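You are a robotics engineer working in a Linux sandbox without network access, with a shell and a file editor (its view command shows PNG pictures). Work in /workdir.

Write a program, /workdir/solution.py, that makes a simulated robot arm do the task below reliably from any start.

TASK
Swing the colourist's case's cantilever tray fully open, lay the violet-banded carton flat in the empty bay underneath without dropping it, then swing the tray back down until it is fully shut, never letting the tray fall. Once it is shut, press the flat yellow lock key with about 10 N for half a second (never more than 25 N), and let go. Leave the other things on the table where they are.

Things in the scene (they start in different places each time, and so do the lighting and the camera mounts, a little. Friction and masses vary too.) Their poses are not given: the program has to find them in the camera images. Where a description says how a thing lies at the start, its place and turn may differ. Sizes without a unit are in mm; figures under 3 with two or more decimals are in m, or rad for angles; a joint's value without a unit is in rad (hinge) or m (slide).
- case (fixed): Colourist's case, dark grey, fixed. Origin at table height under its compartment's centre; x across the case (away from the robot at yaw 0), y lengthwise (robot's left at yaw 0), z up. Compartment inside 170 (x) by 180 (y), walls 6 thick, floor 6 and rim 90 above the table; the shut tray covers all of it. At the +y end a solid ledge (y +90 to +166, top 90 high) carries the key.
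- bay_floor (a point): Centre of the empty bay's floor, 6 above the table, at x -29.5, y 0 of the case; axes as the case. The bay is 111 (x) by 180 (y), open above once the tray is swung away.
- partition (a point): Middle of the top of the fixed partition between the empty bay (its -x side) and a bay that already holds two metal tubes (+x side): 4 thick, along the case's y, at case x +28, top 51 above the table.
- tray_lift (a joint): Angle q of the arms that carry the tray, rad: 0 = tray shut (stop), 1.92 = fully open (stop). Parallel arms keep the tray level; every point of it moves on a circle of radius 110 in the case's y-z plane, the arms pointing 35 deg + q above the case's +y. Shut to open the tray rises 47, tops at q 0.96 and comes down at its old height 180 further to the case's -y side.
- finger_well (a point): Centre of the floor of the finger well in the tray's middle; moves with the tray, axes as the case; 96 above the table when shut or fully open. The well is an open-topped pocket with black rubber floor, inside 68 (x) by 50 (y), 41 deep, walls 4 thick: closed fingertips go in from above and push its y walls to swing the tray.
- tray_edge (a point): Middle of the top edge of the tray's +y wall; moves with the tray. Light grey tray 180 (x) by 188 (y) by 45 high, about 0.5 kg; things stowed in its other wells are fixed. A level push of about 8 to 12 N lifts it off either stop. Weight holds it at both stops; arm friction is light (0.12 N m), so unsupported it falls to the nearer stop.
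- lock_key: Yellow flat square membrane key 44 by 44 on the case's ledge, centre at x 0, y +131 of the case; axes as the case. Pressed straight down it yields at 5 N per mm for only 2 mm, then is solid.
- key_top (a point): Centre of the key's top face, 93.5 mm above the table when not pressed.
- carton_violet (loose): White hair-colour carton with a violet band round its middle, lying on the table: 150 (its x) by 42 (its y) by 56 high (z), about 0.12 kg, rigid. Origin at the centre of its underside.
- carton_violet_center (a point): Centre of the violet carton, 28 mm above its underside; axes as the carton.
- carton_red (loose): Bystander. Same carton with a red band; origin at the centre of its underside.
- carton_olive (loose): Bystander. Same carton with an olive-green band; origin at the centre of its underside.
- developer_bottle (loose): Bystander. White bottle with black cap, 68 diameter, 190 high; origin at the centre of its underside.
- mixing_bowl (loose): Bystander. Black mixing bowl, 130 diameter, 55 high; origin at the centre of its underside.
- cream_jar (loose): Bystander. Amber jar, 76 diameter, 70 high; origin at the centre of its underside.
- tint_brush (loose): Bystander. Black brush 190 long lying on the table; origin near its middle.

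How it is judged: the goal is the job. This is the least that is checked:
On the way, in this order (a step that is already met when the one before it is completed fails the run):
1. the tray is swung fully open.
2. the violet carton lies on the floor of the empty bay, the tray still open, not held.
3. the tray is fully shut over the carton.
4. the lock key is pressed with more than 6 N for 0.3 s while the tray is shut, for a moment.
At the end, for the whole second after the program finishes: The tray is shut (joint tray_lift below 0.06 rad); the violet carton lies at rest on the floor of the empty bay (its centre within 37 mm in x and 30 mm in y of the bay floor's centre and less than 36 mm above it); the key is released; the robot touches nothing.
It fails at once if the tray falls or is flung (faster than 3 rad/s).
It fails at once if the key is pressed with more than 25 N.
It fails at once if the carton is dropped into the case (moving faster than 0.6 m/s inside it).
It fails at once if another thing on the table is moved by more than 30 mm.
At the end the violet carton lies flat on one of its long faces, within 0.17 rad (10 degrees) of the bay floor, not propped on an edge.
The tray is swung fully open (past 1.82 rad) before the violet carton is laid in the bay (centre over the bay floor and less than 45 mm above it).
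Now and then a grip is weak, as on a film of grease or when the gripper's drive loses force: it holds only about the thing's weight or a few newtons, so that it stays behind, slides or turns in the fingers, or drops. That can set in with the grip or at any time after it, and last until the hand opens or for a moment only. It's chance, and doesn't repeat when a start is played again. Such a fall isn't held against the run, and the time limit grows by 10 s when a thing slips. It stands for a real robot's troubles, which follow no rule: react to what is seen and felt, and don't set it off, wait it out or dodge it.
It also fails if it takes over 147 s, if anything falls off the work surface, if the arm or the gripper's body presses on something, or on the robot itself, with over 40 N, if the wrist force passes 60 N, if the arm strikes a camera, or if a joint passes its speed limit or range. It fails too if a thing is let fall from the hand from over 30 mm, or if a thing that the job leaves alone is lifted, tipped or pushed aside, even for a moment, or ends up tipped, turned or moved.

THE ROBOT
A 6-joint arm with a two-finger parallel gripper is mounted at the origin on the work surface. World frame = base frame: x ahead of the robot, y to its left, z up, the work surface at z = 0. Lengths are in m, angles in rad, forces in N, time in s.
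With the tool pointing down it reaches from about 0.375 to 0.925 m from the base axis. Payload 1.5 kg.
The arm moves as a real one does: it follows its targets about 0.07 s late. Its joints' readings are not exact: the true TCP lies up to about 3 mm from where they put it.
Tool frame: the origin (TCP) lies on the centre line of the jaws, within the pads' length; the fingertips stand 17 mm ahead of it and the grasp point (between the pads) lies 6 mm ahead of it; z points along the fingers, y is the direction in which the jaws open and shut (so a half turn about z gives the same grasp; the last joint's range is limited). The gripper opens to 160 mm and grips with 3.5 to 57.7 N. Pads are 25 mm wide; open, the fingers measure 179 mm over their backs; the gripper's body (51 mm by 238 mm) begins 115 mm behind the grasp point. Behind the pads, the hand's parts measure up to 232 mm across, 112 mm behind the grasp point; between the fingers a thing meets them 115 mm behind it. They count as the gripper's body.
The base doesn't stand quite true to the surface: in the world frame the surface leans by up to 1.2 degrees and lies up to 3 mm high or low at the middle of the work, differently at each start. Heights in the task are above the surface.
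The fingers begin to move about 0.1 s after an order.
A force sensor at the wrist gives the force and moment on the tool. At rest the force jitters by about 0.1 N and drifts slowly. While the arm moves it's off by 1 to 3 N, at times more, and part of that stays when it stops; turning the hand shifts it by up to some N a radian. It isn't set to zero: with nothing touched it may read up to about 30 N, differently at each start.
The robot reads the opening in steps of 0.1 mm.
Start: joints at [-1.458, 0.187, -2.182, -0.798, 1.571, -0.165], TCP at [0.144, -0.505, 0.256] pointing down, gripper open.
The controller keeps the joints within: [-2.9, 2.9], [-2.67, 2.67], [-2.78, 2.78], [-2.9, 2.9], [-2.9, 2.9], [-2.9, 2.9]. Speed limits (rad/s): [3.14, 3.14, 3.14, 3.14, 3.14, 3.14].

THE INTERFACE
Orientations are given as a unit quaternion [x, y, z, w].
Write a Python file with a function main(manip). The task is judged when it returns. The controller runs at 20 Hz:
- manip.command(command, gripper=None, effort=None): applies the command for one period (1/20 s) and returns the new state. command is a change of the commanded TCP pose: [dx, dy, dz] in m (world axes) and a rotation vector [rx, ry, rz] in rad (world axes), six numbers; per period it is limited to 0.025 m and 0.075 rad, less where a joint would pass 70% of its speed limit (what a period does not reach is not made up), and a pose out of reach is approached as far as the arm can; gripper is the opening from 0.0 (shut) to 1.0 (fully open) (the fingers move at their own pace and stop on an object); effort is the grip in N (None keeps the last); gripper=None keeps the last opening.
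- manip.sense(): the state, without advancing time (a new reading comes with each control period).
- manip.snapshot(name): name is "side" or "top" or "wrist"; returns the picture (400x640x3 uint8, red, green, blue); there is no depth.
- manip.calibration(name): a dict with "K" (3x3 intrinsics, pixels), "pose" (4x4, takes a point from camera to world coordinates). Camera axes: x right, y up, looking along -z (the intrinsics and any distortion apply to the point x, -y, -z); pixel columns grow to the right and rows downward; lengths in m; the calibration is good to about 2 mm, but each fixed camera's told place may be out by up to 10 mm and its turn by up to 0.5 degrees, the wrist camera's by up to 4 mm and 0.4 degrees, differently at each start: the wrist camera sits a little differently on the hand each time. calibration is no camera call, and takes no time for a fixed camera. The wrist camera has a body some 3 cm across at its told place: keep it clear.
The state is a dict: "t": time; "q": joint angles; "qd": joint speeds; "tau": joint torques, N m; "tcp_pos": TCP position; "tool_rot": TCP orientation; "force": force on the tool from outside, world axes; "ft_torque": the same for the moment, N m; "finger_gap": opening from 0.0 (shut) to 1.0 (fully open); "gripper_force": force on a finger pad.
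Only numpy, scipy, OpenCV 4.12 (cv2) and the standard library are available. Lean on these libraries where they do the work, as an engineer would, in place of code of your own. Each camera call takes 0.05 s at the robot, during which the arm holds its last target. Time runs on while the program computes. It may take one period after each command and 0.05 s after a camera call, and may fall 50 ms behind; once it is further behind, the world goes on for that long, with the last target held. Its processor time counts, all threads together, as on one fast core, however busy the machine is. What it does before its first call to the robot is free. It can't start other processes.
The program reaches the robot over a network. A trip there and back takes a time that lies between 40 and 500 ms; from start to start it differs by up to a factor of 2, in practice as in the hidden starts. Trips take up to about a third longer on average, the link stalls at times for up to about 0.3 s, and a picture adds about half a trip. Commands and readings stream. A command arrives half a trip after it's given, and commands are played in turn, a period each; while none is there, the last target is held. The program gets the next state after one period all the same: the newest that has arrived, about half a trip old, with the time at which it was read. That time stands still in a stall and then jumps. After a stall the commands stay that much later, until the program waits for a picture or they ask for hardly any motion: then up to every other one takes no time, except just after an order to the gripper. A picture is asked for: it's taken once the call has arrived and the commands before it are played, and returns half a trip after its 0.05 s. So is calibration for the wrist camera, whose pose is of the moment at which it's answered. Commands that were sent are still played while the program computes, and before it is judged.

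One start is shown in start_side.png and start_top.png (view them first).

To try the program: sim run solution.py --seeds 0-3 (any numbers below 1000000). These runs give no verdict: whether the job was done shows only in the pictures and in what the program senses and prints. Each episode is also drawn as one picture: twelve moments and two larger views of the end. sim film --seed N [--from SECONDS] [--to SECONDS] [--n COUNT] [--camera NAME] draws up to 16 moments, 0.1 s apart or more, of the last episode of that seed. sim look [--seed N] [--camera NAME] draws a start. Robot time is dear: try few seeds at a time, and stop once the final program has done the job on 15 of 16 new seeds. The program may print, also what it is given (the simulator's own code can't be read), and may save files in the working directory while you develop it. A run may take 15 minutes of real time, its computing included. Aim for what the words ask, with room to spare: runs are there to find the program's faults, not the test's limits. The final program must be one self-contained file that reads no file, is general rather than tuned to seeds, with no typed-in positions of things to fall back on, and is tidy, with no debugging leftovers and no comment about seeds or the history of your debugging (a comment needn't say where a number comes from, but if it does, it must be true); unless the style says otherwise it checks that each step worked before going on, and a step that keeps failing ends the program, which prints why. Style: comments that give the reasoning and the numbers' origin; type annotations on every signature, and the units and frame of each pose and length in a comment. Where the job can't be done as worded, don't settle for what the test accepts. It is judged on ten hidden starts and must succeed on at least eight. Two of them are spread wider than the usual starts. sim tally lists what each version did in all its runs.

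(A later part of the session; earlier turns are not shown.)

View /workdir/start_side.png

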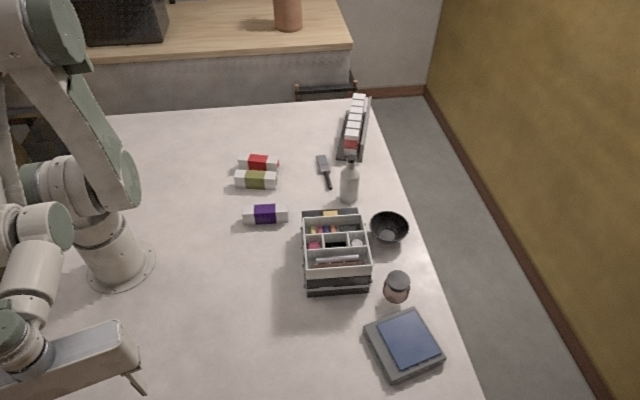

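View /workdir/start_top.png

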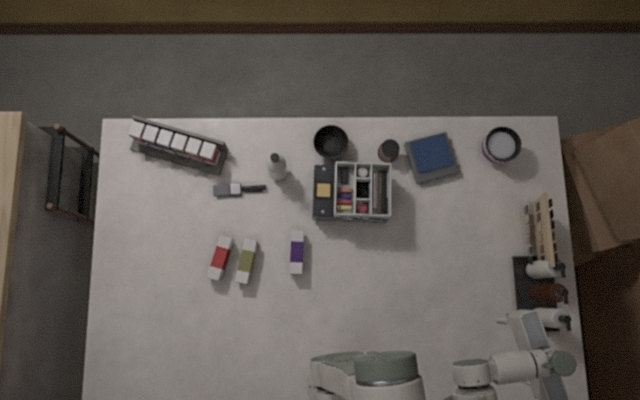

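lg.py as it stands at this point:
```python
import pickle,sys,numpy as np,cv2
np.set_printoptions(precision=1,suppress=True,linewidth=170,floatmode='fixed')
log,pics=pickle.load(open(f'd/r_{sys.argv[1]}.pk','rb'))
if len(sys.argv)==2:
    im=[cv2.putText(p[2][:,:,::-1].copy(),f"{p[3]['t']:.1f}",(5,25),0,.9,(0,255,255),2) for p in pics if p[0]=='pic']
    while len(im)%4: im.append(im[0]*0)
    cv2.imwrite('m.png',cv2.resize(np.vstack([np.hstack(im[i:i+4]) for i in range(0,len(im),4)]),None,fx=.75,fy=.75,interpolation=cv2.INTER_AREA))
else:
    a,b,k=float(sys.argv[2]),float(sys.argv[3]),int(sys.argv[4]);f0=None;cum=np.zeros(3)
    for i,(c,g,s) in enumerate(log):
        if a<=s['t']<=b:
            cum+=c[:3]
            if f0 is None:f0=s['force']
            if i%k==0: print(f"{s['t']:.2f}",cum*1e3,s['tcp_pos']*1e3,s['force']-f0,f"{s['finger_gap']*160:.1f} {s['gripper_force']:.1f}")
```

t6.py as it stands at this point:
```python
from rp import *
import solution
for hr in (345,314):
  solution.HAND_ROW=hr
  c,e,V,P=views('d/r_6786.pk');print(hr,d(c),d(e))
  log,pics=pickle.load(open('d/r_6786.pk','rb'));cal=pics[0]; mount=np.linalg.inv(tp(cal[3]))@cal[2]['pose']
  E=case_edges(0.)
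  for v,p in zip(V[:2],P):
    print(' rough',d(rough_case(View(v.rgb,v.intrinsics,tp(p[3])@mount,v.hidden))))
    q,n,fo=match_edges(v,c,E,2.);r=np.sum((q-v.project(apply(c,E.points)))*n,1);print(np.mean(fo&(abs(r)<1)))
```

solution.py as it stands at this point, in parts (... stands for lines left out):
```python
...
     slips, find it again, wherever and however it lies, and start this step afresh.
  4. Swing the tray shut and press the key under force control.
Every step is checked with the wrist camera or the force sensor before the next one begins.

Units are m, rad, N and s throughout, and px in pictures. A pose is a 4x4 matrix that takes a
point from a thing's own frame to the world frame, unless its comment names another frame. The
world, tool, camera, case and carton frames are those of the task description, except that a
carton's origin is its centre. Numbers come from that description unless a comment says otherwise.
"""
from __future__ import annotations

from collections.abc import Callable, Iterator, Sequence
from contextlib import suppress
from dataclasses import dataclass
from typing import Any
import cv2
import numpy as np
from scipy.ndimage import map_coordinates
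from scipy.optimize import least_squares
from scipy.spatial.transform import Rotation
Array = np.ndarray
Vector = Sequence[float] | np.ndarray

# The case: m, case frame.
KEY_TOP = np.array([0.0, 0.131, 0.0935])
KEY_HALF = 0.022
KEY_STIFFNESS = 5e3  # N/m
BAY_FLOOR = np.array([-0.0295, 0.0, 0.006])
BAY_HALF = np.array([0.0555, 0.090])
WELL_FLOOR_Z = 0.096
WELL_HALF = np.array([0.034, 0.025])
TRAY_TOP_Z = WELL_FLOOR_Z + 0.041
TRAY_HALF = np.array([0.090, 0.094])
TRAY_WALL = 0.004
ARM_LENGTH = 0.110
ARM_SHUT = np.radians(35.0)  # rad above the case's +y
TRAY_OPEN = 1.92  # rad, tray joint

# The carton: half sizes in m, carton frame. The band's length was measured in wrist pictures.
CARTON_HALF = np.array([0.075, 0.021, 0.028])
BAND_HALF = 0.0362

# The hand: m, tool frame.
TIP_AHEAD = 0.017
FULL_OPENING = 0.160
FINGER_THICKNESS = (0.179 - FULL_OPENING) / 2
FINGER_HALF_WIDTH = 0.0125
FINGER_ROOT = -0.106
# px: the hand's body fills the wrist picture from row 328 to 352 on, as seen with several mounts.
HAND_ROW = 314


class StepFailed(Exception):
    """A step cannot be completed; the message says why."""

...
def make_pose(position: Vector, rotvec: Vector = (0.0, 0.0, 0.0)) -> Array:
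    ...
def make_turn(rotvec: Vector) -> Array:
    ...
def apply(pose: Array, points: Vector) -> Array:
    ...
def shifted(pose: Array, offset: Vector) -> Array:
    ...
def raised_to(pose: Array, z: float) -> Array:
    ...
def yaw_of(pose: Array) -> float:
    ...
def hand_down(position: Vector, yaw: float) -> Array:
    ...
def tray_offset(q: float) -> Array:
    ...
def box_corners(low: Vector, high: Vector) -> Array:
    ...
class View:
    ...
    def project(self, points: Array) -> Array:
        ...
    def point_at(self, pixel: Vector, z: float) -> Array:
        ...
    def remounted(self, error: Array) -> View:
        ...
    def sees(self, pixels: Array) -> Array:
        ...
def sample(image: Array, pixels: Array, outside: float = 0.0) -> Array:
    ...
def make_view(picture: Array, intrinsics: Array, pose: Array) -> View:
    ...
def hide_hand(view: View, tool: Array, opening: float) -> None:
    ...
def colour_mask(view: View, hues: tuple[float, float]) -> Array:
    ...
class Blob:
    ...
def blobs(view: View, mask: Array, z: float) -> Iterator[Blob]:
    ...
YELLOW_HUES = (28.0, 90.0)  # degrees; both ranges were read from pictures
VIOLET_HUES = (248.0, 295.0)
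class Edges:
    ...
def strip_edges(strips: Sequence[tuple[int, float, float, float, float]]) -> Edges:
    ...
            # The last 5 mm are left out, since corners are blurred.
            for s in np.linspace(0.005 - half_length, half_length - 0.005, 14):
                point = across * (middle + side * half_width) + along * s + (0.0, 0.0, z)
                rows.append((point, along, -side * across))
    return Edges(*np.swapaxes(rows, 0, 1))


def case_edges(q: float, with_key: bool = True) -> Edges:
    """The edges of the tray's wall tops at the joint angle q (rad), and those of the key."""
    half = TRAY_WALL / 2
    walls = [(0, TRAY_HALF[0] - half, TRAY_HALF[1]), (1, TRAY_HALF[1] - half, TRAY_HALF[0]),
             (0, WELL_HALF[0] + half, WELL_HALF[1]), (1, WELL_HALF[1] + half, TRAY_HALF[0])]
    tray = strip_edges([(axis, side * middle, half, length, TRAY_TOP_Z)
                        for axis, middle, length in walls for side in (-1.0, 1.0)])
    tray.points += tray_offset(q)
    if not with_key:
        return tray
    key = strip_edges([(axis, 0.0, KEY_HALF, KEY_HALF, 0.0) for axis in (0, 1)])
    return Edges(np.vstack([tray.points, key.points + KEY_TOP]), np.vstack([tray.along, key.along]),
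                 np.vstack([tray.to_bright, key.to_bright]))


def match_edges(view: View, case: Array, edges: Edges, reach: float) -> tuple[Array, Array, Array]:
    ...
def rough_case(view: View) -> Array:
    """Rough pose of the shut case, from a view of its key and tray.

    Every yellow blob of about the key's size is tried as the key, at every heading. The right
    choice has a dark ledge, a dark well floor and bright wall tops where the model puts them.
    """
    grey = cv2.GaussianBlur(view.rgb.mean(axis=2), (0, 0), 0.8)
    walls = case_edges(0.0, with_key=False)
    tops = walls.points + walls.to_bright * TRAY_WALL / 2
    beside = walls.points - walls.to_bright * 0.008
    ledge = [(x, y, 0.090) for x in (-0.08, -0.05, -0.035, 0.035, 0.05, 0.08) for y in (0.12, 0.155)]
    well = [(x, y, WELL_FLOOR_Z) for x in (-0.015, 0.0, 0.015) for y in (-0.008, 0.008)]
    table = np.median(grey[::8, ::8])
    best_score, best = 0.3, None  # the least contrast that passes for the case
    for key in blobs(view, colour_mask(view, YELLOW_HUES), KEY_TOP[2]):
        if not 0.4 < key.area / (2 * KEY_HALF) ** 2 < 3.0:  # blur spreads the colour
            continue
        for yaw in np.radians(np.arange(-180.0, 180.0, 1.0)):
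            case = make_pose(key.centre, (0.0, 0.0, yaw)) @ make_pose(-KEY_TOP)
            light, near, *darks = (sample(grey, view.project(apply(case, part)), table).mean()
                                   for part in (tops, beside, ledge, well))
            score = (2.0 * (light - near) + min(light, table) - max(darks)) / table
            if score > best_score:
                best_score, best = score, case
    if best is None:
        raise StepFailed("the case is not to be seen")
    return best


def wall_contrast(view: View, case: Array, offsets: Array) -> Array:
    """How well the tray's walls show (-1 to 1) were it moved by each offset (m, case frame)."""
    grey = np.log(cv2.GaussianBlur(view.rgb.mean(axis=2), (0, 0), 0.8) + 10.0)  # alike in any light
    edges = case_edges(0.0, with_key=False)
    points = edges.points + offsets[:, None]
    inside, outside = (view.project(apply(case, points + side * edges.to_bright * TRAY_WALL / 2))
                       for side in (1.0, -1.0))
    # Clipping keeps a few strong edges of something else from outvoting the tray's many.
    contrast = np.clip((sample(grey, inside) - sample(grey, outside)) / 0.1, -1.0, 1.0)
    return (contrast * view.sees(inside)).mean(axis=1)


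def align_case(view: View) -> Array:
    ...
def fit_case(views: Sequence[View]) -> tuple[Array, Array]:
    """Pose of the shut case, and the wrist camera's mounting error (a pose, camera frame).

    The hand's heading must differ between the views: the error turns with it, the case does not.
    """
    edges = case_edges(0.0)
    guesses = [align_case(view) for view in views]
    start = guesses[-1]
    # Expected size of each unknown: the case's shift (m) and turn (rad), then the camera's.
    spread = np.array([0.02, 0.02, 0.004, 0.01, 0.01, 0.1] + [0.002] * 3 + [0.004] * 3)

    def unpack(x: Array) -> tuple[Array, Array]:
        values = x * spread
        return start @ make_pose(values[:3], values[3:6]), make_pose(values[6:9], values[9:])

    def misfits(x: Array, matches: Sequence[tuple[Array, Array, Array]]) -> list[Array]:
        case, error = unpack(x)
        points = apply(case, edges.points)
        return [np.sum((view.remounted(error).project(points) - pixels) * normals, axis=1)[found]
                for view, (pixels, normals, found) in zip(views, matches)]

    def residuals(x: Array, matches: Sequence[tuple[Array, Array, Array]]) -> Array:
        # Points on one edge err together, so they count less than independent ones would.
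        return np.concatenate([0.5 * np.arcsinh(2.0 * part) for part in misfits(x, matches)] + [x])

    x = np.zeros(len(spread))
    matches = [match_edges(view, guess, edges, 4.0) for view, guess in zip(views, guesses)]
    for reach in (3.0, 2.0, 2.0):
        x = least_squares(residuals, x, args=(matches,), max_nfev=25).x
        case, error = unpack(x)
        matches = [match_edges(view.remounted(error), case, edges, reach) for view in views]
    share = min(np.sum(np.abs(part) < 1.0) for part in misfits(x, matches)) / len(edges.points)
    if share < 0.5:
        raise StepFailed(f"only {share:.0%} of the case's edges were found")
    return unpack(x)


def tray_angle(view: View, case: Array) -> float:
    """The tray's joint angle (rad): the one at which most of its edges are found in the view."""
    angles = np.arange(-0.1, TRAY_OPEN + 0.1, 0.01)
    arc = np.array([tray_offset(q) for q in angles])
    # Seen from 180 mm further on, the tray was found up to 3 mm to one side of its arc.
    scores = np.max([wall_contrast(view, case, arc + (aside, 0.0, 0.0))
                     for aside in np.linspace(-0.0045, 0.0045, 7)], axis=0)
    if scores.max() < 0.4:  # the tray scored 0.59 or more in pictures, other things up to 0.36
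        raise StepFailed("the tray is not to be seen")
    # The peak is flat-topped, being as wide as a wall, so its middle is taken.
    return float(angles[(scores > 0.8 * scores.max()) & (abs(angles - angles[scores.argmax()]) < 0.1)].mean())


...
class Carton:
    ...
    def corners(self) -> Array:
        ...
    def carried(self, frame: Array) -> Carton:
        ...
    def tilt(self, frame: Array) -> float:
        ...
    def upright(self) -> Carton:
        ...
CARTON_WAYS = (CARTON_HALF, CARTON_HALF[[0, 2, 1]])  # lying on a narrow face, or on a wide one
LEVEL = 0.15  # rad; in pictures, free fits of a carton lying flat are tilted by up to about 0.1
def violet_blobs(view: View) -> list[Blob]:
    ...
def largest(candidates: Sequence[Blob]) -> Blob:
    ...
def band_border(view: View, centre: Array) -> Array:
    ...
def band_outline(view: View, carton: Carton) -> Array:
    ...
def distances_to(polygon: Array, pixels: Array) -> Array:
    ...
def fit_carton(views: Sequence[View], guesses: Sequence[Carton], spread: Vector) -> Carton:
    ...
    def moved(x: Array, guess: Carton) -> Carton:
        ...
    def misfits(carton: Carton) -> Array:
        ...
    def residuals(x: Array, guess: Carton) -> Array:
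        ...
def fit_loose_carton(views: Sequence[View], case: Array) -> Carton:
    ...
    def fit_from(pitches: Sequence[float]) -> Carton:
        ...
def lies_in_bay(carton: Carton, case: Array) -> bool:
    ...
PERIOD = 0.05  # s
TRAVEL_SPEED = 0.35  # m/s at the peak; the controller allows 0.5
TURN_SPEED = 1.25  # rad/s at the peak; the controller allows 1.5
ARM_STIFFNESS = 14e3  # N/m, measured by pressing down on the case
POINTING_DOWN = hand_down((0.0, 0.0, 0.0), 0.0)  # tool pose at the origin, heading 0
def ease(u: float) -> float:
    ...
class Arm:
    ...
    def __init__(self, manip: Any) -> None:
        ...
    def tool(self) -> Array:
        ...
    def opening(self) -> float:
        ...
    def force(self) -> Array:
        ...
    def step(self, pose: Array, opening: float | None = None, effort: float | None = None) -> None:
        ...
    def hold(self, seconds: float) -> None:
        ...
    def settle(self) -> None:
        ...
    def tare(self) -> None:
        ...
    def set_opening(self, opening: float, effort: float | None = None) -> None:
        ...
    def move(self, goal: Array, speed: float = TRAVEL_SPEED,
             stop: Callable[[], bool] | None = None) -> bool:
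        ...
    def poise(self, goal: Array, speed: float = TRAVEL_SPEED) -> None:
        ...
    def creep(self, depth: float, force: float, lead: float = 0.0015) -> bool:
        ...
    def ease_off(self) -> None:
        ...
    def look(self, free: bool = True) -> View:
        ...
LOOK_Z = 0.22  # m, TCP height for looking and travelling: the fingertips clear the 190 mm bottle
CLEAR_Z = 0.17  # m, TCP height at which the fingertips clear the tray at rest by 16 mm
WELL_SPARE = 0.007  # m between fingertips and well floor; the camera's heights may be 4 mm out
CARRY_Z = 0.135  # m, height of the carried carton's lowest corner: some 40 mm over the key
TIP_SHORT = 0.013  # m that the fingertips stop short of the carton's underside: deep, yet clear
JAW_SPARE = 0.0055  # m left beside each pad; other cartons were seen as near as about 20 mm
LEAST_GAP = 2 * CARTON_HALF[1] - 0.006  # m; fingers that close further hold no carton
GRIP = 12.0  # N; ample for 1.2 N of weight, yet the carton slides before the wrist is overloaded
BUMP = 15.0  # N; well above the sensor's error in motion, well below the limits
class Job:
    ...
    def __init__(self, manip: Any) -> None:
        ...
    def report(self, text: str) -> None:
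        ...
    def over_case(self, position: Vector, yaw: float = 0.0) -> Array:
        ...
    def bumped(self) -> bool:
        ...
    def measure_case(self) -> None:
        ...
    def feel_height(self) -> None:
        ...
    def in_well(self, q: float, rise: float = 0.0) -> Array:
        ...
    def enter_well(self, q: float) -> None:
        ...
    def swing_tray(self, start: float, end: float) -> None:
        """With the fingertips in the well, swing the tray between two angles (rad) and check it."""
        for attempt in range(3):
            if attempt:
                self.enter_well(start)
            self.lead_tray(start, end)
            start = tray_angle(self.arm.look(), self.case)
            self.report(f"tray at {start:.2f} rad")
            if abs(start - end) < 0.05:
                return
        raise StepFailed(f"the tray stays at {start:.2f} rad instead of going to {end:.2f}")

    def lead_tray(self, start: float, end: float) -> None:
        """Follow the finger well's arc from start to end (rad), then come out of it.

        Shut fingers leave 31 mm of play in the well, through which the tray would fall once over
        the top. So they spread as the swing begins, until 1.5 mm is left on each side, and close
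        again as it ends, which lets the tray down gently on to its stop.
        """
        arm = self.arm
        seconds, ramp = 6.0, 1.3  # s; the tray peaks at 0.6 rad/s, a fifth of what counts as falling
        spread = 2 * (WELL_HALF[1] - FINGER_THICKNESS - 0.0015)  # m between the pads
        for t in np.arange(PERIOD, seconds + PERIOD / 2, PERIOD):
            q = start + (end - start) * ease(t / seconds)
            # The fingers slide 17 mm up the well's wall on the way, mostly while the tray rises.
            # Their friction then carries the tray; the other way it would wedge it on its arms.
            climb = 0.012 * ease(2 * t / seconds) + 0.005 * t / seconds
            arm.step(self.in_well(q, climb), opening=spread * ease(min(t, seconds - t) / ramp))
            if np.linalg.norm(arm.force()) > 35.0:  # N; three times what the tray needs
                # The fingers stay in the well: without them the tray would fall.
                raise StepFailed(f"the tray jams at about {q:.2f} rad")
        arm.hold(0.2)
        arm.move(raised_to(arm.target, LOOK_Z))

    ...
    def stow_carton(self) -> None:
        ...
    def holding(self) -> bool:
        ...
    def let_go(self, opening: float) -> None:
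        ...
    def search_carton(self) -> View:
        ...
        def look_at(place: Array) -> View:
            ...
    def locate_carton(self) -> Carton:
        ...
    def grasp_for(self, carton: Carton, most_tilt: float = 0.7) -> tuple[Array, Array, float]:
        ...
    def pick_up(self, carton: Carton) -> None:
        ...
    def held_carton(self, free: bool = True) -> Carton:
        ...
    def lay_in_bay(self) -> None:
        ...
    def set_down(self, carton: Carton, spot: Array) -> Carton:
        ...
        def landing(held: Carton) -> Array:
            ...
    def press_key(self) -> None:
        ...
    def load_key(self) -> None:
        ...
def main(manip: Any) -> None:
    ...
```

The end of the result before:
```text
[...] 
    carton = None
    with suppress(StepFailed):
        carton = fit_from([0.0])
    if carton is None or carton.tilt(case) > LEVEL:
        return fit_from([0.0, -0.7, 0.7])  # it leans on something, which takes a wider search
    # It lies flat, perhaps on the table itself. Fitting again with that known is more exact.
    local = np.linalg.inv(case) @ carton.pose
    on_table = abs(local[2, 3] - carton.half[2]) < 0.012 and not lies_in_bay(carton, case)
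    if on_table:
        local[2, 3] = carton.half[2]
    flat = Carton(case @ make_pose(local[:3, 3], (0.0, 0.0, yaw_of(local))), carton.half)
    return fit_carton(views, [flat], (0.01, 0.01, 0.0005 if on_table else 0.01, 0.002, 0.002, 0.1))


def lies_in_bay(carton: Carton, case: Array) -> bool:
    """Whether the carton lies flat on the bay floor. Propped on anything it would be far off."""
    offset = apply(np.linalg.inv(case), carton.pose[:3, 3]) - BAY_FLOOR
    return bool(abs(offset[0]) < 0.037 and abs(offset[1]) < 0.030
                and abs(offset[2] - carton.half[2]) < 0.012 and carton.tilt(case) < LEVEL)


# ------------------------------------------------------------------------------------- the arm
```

```bash
cd /workdir; python3 - <<'E'
exec(open('ed.py').read())
rep("BAY_HALF = np.array([0.0555, 0.090])\n","")
rep("TRAY_WALL = 0.004\n","TRAY_WALL = 0.004  # given for the well's walls; in pictures the others are as thick\n")
rep("carton's origin is its centre. Numbers come from that description unless a comment says otherwise.","carton's origin is its centre. Sizes and limits come from that description unless a comment says\notherwise; speeds, margins and thresholds are chosen here.")
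rep('''def case_edges(q: float, with_key: bool = True) -> Edges:
    """The edges of the tray's wall tops at the joint angle q (rad), and those of the key."""''','''def case_edges(with_key: bool = True) -> Edges:
    """The edges of the shut tray's wall tops, and those of the key."""''')
rep("    tray.points += tray_offset(q)\n","")
s=s.replace("case_edges(0.0, ","case_edges(").replace("case_edges(0.0)","case_edges()")
rep("    return float(angles[(scores > 0.8 * scores.max()) & (abs(angles - angles[scores.argmax()]) < 0.1)].mean())","    peak = (scores > 0.8 * scores.max()) & (np.abs(angles - angles[scores.argmax()]) < 0.1)\n    return float(angles[peak].mean())")
rep("    # Seen from 180 mm further on, the tray was found up to 3 mm to one side of its arc.","    # In pictures the open tray shows up to 3 mm to one side of its arc, so that is allowed for.")
rep("# px: the hand's body fills the wrist picture from row 328 to 352 on, as seen with several mounts.","# px: in wrist pictures the hand's body begins at about row 328 to 352, depending on the mount.")
rep("            start = tray_angle(self.arm.look(), self.case)\n","            start = self.see_tray()\n")
rep('''    def lead_tray''','''    def see_tray(self) -> float:
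        """The tray's joint angle (rad) seen from above; if unclear, seen again from higher up."""
        with suppress(StepFailed):
            return tray_angle(self.arm.look(), self.case)
        self.arm.move(shifted(self.arm.target, (0.0, 0.02, 0.04)))
        return tray_angle(self.arm.look(), self.case)

    def lead_tray''')
save()
E
python3 -c "import solution"; . mk.sh; mk iA lay_in_bay 'p[1]<0.11' 8 0.006; mk iD pick_up 'p[2]>0.12' 2 0.0001; sim run iA.py --seeds 13; sim run iD.py --seeds 23
```

```text
seed 13: ran (77.56 s, 1.38 s of it while the program computed)
  peaks (forces smoothed over 0.04 s; joint_speed as a share of its limit): {'wrist_N': 22.12, 'joint_speed': 0.44}
  printed:
       9.1 s  case at (0.474, -0.049) m, heading -0.09 rad
      18.2 s  heights corrected by -0.0020 m
      26.2 s  tray at 1.93 rad
      32.0 s  carton at (0.438, 0.277, 0.030) m, tilted 0.00 rad
      40.3 s  INJECT
      42.3 s     held [-19.7   1.  -56.2] pitch -0.70 gap 42.1 pad 11.9
      44.5 s  the carton hit something on its way down; trying again
      46.7 s     held [ 34.1   0.1 -30.7] pitch -0.27 gap 42.0 pad 12.0
      49.7 s  the carton hit something on its way down; trying again
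      54.9 s  the carton hit something on its way down; trying again
      60.0 s  the carton hit something on its way down; trying again
      65.3 s  the carton hit something on its way down; trying again
              bay offset [10.8 78.1  5.2] tilt 0.511 [0.075 0.028 0.021]
      75.1 s  the carton does not lie flat in the bay; trying again
    Stopped: six tries did not get the carton into the bay
    tag 2900
seed 13 drawn, picture: /workdir/pics/film_30_13.png
1 run
seed 23: ran (76.08 s, 2.58 s of it while the program computed)
  peaks (forces smoothed over 0.04 s; joint_speed as a share of its limit): {'wrist_N': 19.54, 'joint_speed': 0.41}
  printed:
       8.0 s  case at (0.498, -0.059) m, heading -0.01 rad
      16.7 s  heights corrected by -0.0024 m
      24.4 s  tray at 1.93 rad
      32.2 s  carton at (0.385, 0.264, 0.027) m, tilted 0.00 rad
      37.2 s  INJECT
              bay offset [ 1.  2. 30.] tilt 0.037 [0.075 0.021 0.028]
      52.7 s  the carton lies flat in the bay
      65.2 s  tray at -0.00 rad
      73.6 s  key pressed with 8.9 N for 0.53 s
      74.4 s  done
    tag 17039
seed 23 drawn, picture: /workdir/pics/film_31_23.png
1 run
```

```bash
cd /workdir; python3 lg.py 2900; python3 lg.py 2900 39.5 45 2 | cut -c1-100
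```

View /workdir/m.png

```text
39.57 [ 0.2 -7.7  0.0] [437.6 276.0 165.6] [0.0 0.0 0.0] 42.0 12.0
39.67 [  0.6 -25.8   0.0] [437.6 276.0 165.6] [ 0.0  0.5 -0.0] 42.0 12.0
39.77 [  1.1 -46.9   0.0] [437.8 275.2 165.6] [-0.0  0.3  0.1] 42.0 12.0
39.85 [  1.6 -70.5   0.0] [437.4 274.6 165.4] [-0.5  1.8 -0.4] 42.0 12.0
39.95 [  2.2 -95.9   0.0] [437.8 269.7 165.7] [0.0 1.2 0.4] 42.0 12.0
39.97 [   2.8 -122.4    0.0] [437.8 268.6 165.7] [-0.2  0.8  0.7] 42.0 12.0
40.06 [   3.5 -149.1    0.0] [437.9 260.5 165.8] [-0.2  1.0 -0.2] 42.0 12.0
40.27 [   4.1 -175.1    0.0] [438.8 231.4 166.1] [-0.4  1.0  0.5] 42.0 12.0
40.37 [   4.6 -199.8    0.0] [439.3 212.2 166.2] [ 0.5  1.7 -0.1] 42.0 12.0
40.47 [   5.2 -222.2    0.0] [439.8 190.1 166.3] [-0.5  0.8  0.1] 42.0 12.0
40.56 [   5.6 -241.8    0.0] [440.4 167.9 166.4] [-0.7  1.2  0.5] 42.0 12.0
40.66 [   6.0 -258.2    0.0] [441.0 142.0 166.5] [-0.1  1.7  1.4] 42.0 12.0
40.77 [   6.3 -271.0    0.0] [441.7 113.1 166.5] [-0.6  0.7 -0.6] 42.0 12.0
40.87 [   6.5 -280.1    0.0] [442.4  86.4 166.6] [-1.0  1.8  0.0] 42.0 12.0
40.97 [   6.6 -285.9    0.0] [443.0  60.6 166.6] [ 0.4  2.0 -0.1] 42.0 12.0
41.06 [   6.7 -288.7    0.0] [444.0  38.4 167.1] [0.0 1.5 1.4] 46.9 0.0
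41.16 [   6.7 -289.5    0.0] [445.1  16.2 167.5] [-0.5  2.1  1.7] 47.9 0.0
41.24 [   6.7 -289.6    0.0] [444.8   0.2 167.1] [-1.2  1.2  1.1] 48.0 0.0
41.35 [   6.7 -289.6    0.0] [444.8 -16.9 167.3] [-1.3  2.4  1.1] 48.0 0.0
41.39 [   6.7 -289.6    0.0] [444.9 -22.4 167.4] [-0.9  1.8  1.2] 46.6 0.1
42.50 [   6.7 -289.6    0.0] [445.1 -44.6 165.9] [-0.8  3.7  1.1] 42.1 11.9
42.59 [   6.7 -289.6    0.0] [445.1 -44.6 165.9] [-0.8  3.6  1.1] 42.1 11.9
42.67 [   6.5 -291.8    0.0] [445.1 -44.7 165.9] [-0.9  3.6  1.2] 42.1 11.9
42.76 [   5.4 -300.2    0.0] [445.1 -44.7 165.9] [-0.8  3.7  1.2] 42.1 11.9
42.86 [   4.4 -308.6    0.0] [445.1 -44.7 165.9] [-0.7  3.7  1.1] 42.1 11.9
42.96 [   4.2 -310.8    0.0] [445.1 -44.7 165.9] [-0.7  3.7  1.2] 42.1 11.9
43.09 [   4.2 -310.8   -0.8] [445.1 -44.7 165.9] [-0.8  3.7  1.0] 42.1 11.9
43.16 [   4.2 -310.8   -5.3] [445.1 -44.7 165.9] [-0.7  3.9  1.1] 42.1 11.9
43.25 [   4.2 -310.8  -14.7] [444.9 -45.9 165.8] [-0.5  5.0  0.7] 42.1 11.9
43.32 [   4.2 -310.8  -27.7] [444.4 -50.2 165.8] [-0.6  4.5  0.8] 42.1 11.9
43.45 [   4.2 -310.8  -42.1] [442.8 -63.1 165.7] [-0.7  2.4  0.6] 42.1 11.9
43.58 [   4.2 -310.8  -55.2] [442.5 -67.0 165.8] [-0.2  3.5  0.9] 42.1 11.9
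43.69 [   4.2 -310.8  -64.5] [443.3 -67.6 165.3] [-2.4  3.1  4.8] 42.0 11.9
43.79 [   4.2 -310.8  -69.0] [447.4 -69.6 163.3] [-0.2 -0.1 16.9] 41.9 12.0
43.83 [   4.2 -310.8  -69.0] [449.4 -71.6 161.4] [-0.9 -2.6 22.3] 42.0 12.1
43.93 [   4.2 -310.8  -69.0] [449.3 -71.4 149.1] [-2.4 -1.4 20.2] 42.2 12.0
44.60 [   4.2 -310.8  -67.4] [448.0 -68.6  99.1] [2.6 1.6 9.5] 42.0 12.0
44.72 [   4.2 -310.8  -58.1] [448.0 -68.6  99.1] [2.7 1.7 9.6] 42.0 12.0
44.82 [   4.2 -310.8  -39.5] [448.0 -68.6  99.1] [2.7 1.7 9.5] 42.0 12.0
44.88 [   4.2 -310.8  -14.2] [448.0 -68.6  99.1] [2.5 1.8 9.4] 42.0 12.0
```

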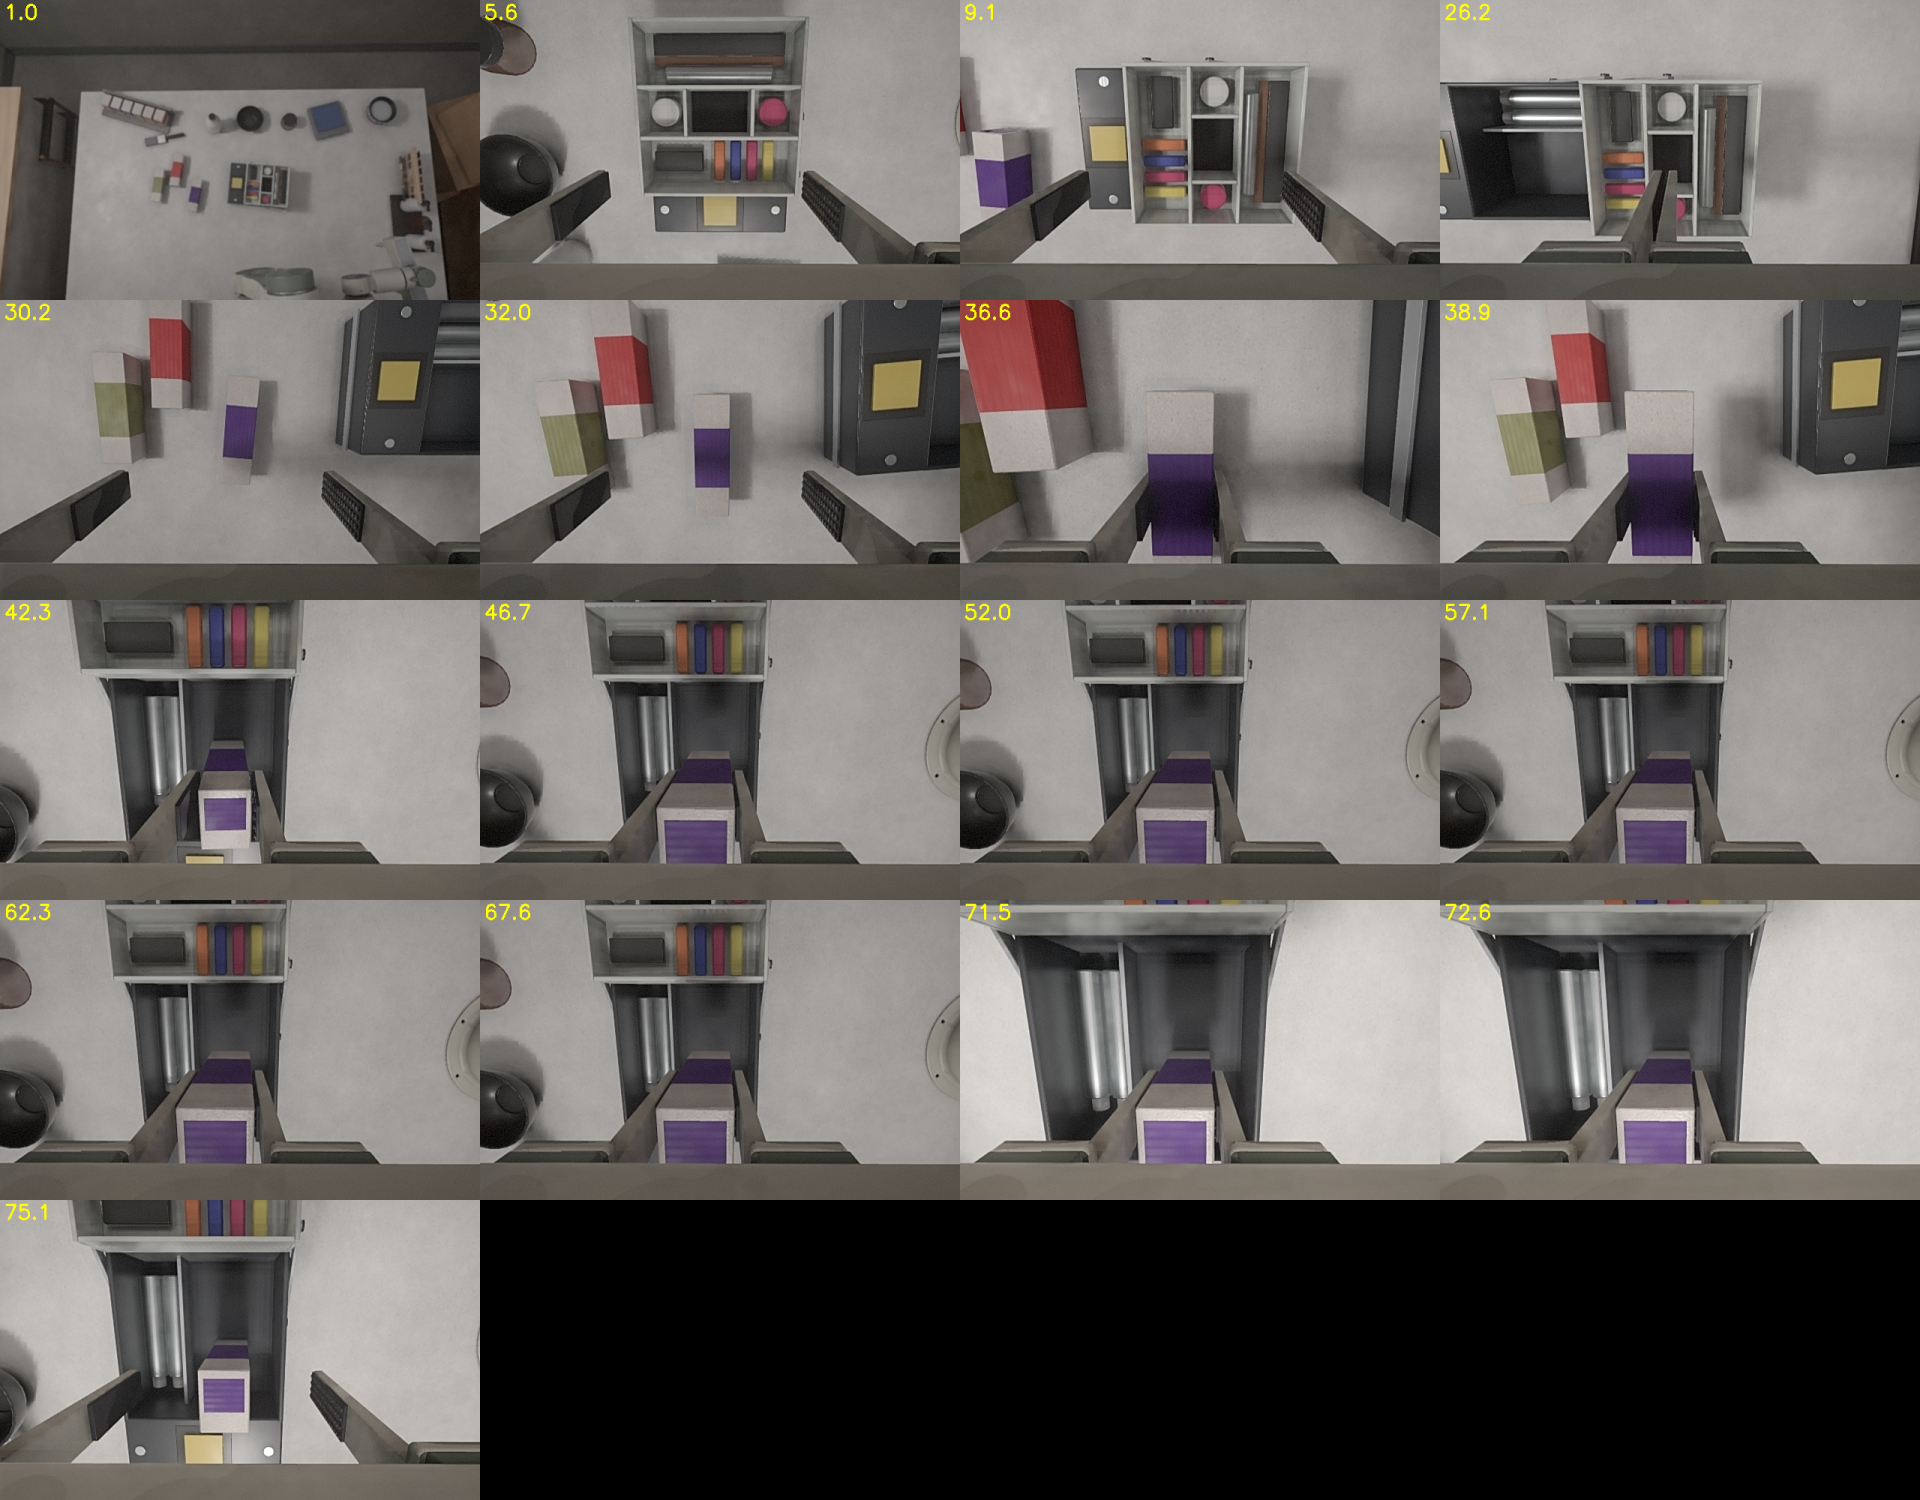

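```bash
cd /workdir; . mk.sh; mk iA lay_in_bay 'p[1]<0.10' 14 0.010; sim run iA.py --seeds 13; md5sum solution.py; sim run solution.py --seeds 100-107
```

```text
seed 13: ran (122.49 s, 3.42 s of it while the program computed)
  peaks (forces smoothed over 0.04 s; joint_speed as a share of its limit): {'wrist_N': 20.59, 'joint_speed': 0.6}
  printed:
       9.1 s  case at (0.474, -0.049) m, heading -0.09 rad
      17.8 s  heights corrected by -0.0019 m
      26.0 s  tray at 1.93 rad
      31.9 s  carton at (0.438, 0.277, 0.030) m, tilted 0.00 rad
      40.3 s  INJECT
      42.4 s  the carton has slipped out of the hand; trying again
      52.5 s  carton at (0.457, -0.051, 0.116) m, tilted 1.07 rad
              bay offset [ 12.1  -2.8 109.2] tilt 1.065 [0.075 0.028 0.021]
      63.2 s  only 18% of the violet band's border fits a carton; going by touch
      66.0 s     held [-53.6   2.5 -20. ] pitch 1.62 gap 43.0 pad 11.6
      69.4 s  the carton hit something on its way down; trying again
      71.8 s     held [-30.2   2.1  36.1] pitch 0.06 gap 43.1 pad 11.6
      76.0 s     held [ 9.1  0.2 23.5] pitch 0.09 gap 43.1 pad 12.2
      84.3 s  the violet carton is not to be seen; going by touch
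      87.5 s  only 60% of the violet band's border fits a carton; trying again
              bay offset [-4.3  9.  23.4] tilt 0.067 [0.075 0.021 0.028]
              bay offset [-3.   6.9 25.4] tilt 0.031 [0.075 0.021 0.028]
      96.9 s  carton at (0.442, -0.039, 0.033) m, tilted 0.00 rad
              bay offset [-3.6  7.4 25.5] tilt 0.0 [0.075 0.021 0.028]
      96.9 s  the carton lies flat in the bay
     110.2 s  tray at -0.00 rad
     119.8 s  key pressed with 9.6 N for 0.66 s
     120.6 s  done
    tag 2900
seed 13 drawn, picture: /workdir/pics/film_32_13.png
1 run
0a3ec6186faf171a6361ed5443c0d3fa  solution.py
seed 100: ran (81.22 s, 1.6 s of it while the program computed)
  peaks (forces smoothed over 0.04 s; joint_speed as a share of its limit): {'wrist_N': 13.41, 'joint_speed': 0.54}
  printed:
       9.4 s  case at (0.650, -0.062) m, heading -0.18 rad
      17.9 s  heights corrected by -0.0009 m
      25.8 s  tray at 1.93 rad
      31.5 s  carton at (0.607, 0.276, 0.026) m, tilted 0.00 rad
      55.6 s  the carton lies flat in the bay
      68.5 s  tray at -0.01 rad
      78.6 s  key pressed with 9.5 N for 0.60 s
      79.4 s  done
seed 101: ran (81.66 s, 1.39 s of it while the program computed)
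  peaks (forces smoothed over 0.04 s; joint_speed as a share of its limit): {'wrist_N': 19.28, 'joint_speed': 0.44}
  printed:
       8.6 s  case at (0.541, -0.176) m, heading 0.12 rad
      16.9 s  heights corrected by -0.0018 m
      24.8 s  tray at 1.93 rad
      31.5 s  carton at (0.380, 0.349, 0.019) m, tilted 0.00 rad
      56.5 s  the carton lies flat in the bay
      69.4 s  tray at 0.01 rad
      79.1 s  key pressed with 8.8 N for 0.62 s
      79.9 s  done
seed 102: ran (83.53 s, 1.43 s of it while the program computed)
  peaks (forces smoothed over 0.04 s; joint_speed as a share of its limit): {'wrist_N': 17.58, 'joint_speed': 0.46}
  printed:
       9.5 s  case at (0.565, -0.034) m, heading -0.06 rad
      17.4 s  heights corrected by +0.0016 m
      25.5 s  tray at 1.93 rad
      32.0 s  carton at (0.441, 0.325, 0.028) m, tilted 0.00 rad
      57.2 s  the carton lies flat in the bay
      70.3 s  tray at 0.00 rad
      80.9 s  key pressed with 8.8 N for 0.79 s
      81.6 s  done
seed 103: ran (80.86 s, 1.55 s of it while the program computed)
  peaks (forces smoothed over 0.04 s; joint_speed as a share of its limit): {'wrist_N': 14.06, 'joint_speed': 0.41}
  printed:
       8.8 s  case at (0.604, -0.070) m, heading 0.01 rad
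      16.9 s  heights corrected by -0.0009 m
      24.9 s  tray at 1.93 rad
      32.4 s  carton at (0.457, 0.299, 0.024) m, tilted 0.00 rad
      55.1 s  the carton lies flat in the bay
      67.9 s  tray at -0.00 rad
      78.3 s  key pressed with 9.1 N for 0.53 s
      79.1 s  done
seed 104: ran (79.63 s, 1.58 s of it while the program computed)
  peaks (forces smoothed over 0.04 s; joint_speed as a share of its limit): {'wrist_N': 21.03, 'joint_speed': 0.47}
  printed:
       8.9 s  case at (0.570, -0.032) m, heading -0.17 rad
      17.3 s  heights corrected by -0.0015 m
      25.2 s  tray at 1.94 rad
      31.6 s  carton at (0.492, 0.398, 0.031) m, tilted 0.00 rad
      55.1 s  the carton lies flat in the bay
      67.9 s  tray at 0.01 rad
      77.0 s  key pressed with 11.3 N for 0.63 s
      77.8 s  done
seed 105: ran (81.34 s, 1.36 s of it while the program computed)
  peaks (forces smoothed over 0.04 s; joint_speed as a share of its limit): {'wrist_N': 15.46, 'joint_speed': 0.53}
  printed:
       9.5 s  case at (0.614, -0.054) m, heading 0.05 rad
      17.6 s  heights corrected by -0.0004 m
      25.7 s  tray at 1.93 rad
      32.0 s  carton at (0.566, 0.326, 0.031) m, tilted 0.00 rad
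      55.3 s  the carton lies flat in the bay
      68.3 s  tray at -0.00 rad
      78.6 s  key pressed with 9.0 N for 0.62 s
      79.4 s  done
seed 106: ran (75.64 s, 1.54 s of it while the program computed)
  peaks (forces smoothed over 0.04 s; joint_speed as a share of its limit): {'wrist_N': 18.57, 'joint_speed': 0.41}
  printed:
       8.1 s  case at (0.565, -0.118) m, heading -0.01 rad
      15.7 s  heights corrected by -0.0023 m
      23.4 s  tray at 1.93 rad
      30.2 s  carton at (0.511, 0.375, 0.028) m, tilted 0.00 rad
      52.1 s  the carton lies flat in the bay
      64.6 s  tray at -0.01 rad
      73.2 s  key pressed with 8.8 N for 0.59 s
      74.0 s  done
seed 107: ran (73.97 s, 1.27 s of it while the program computed)
  peaks (forces smoothed over 0.04 s; joint_speed as a share of its limit): {'wrist_N': 19.82, 'joint_speed': 0.45}
  printed:
       8.0 s  case at (0.573, -0.169) m, heading -0.18 rad
      15.1 s  heights corrected by +0.0009 m
      22.8 s  tray at 1.92 rad
      28.0 s  carton at (0.430, 0.125, 0.028) m, tilted 0.00 rad
      49.5 s  the carton lies flat in the bay
      62.0 s  tray at -0.00 rad
      71.5 s  key pressed with 8.9 N for 0.49 s
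      72.3 s  done
seed 100 drawn, picture: /workdir/pics/film_40_100.png
seed 101 drawn, picture: /workdir/pics/film_40_101.png
seed 102 drawn, picture: /workdir/pics/film_40_102.png
seed 103 drawn, picture: /workdir/pics/film_40_103.png
seed 104 drawn, picture: /workdir/pics/film_40_104.png
seed 105 drawn, picture: /workdir/pics/film_40_105.png
seed 106 drawn, picture: /workdir/pics/film_40_106.png
seed 107 drawn, picture: /workdir/pics/film_40_107.png
8 run
```

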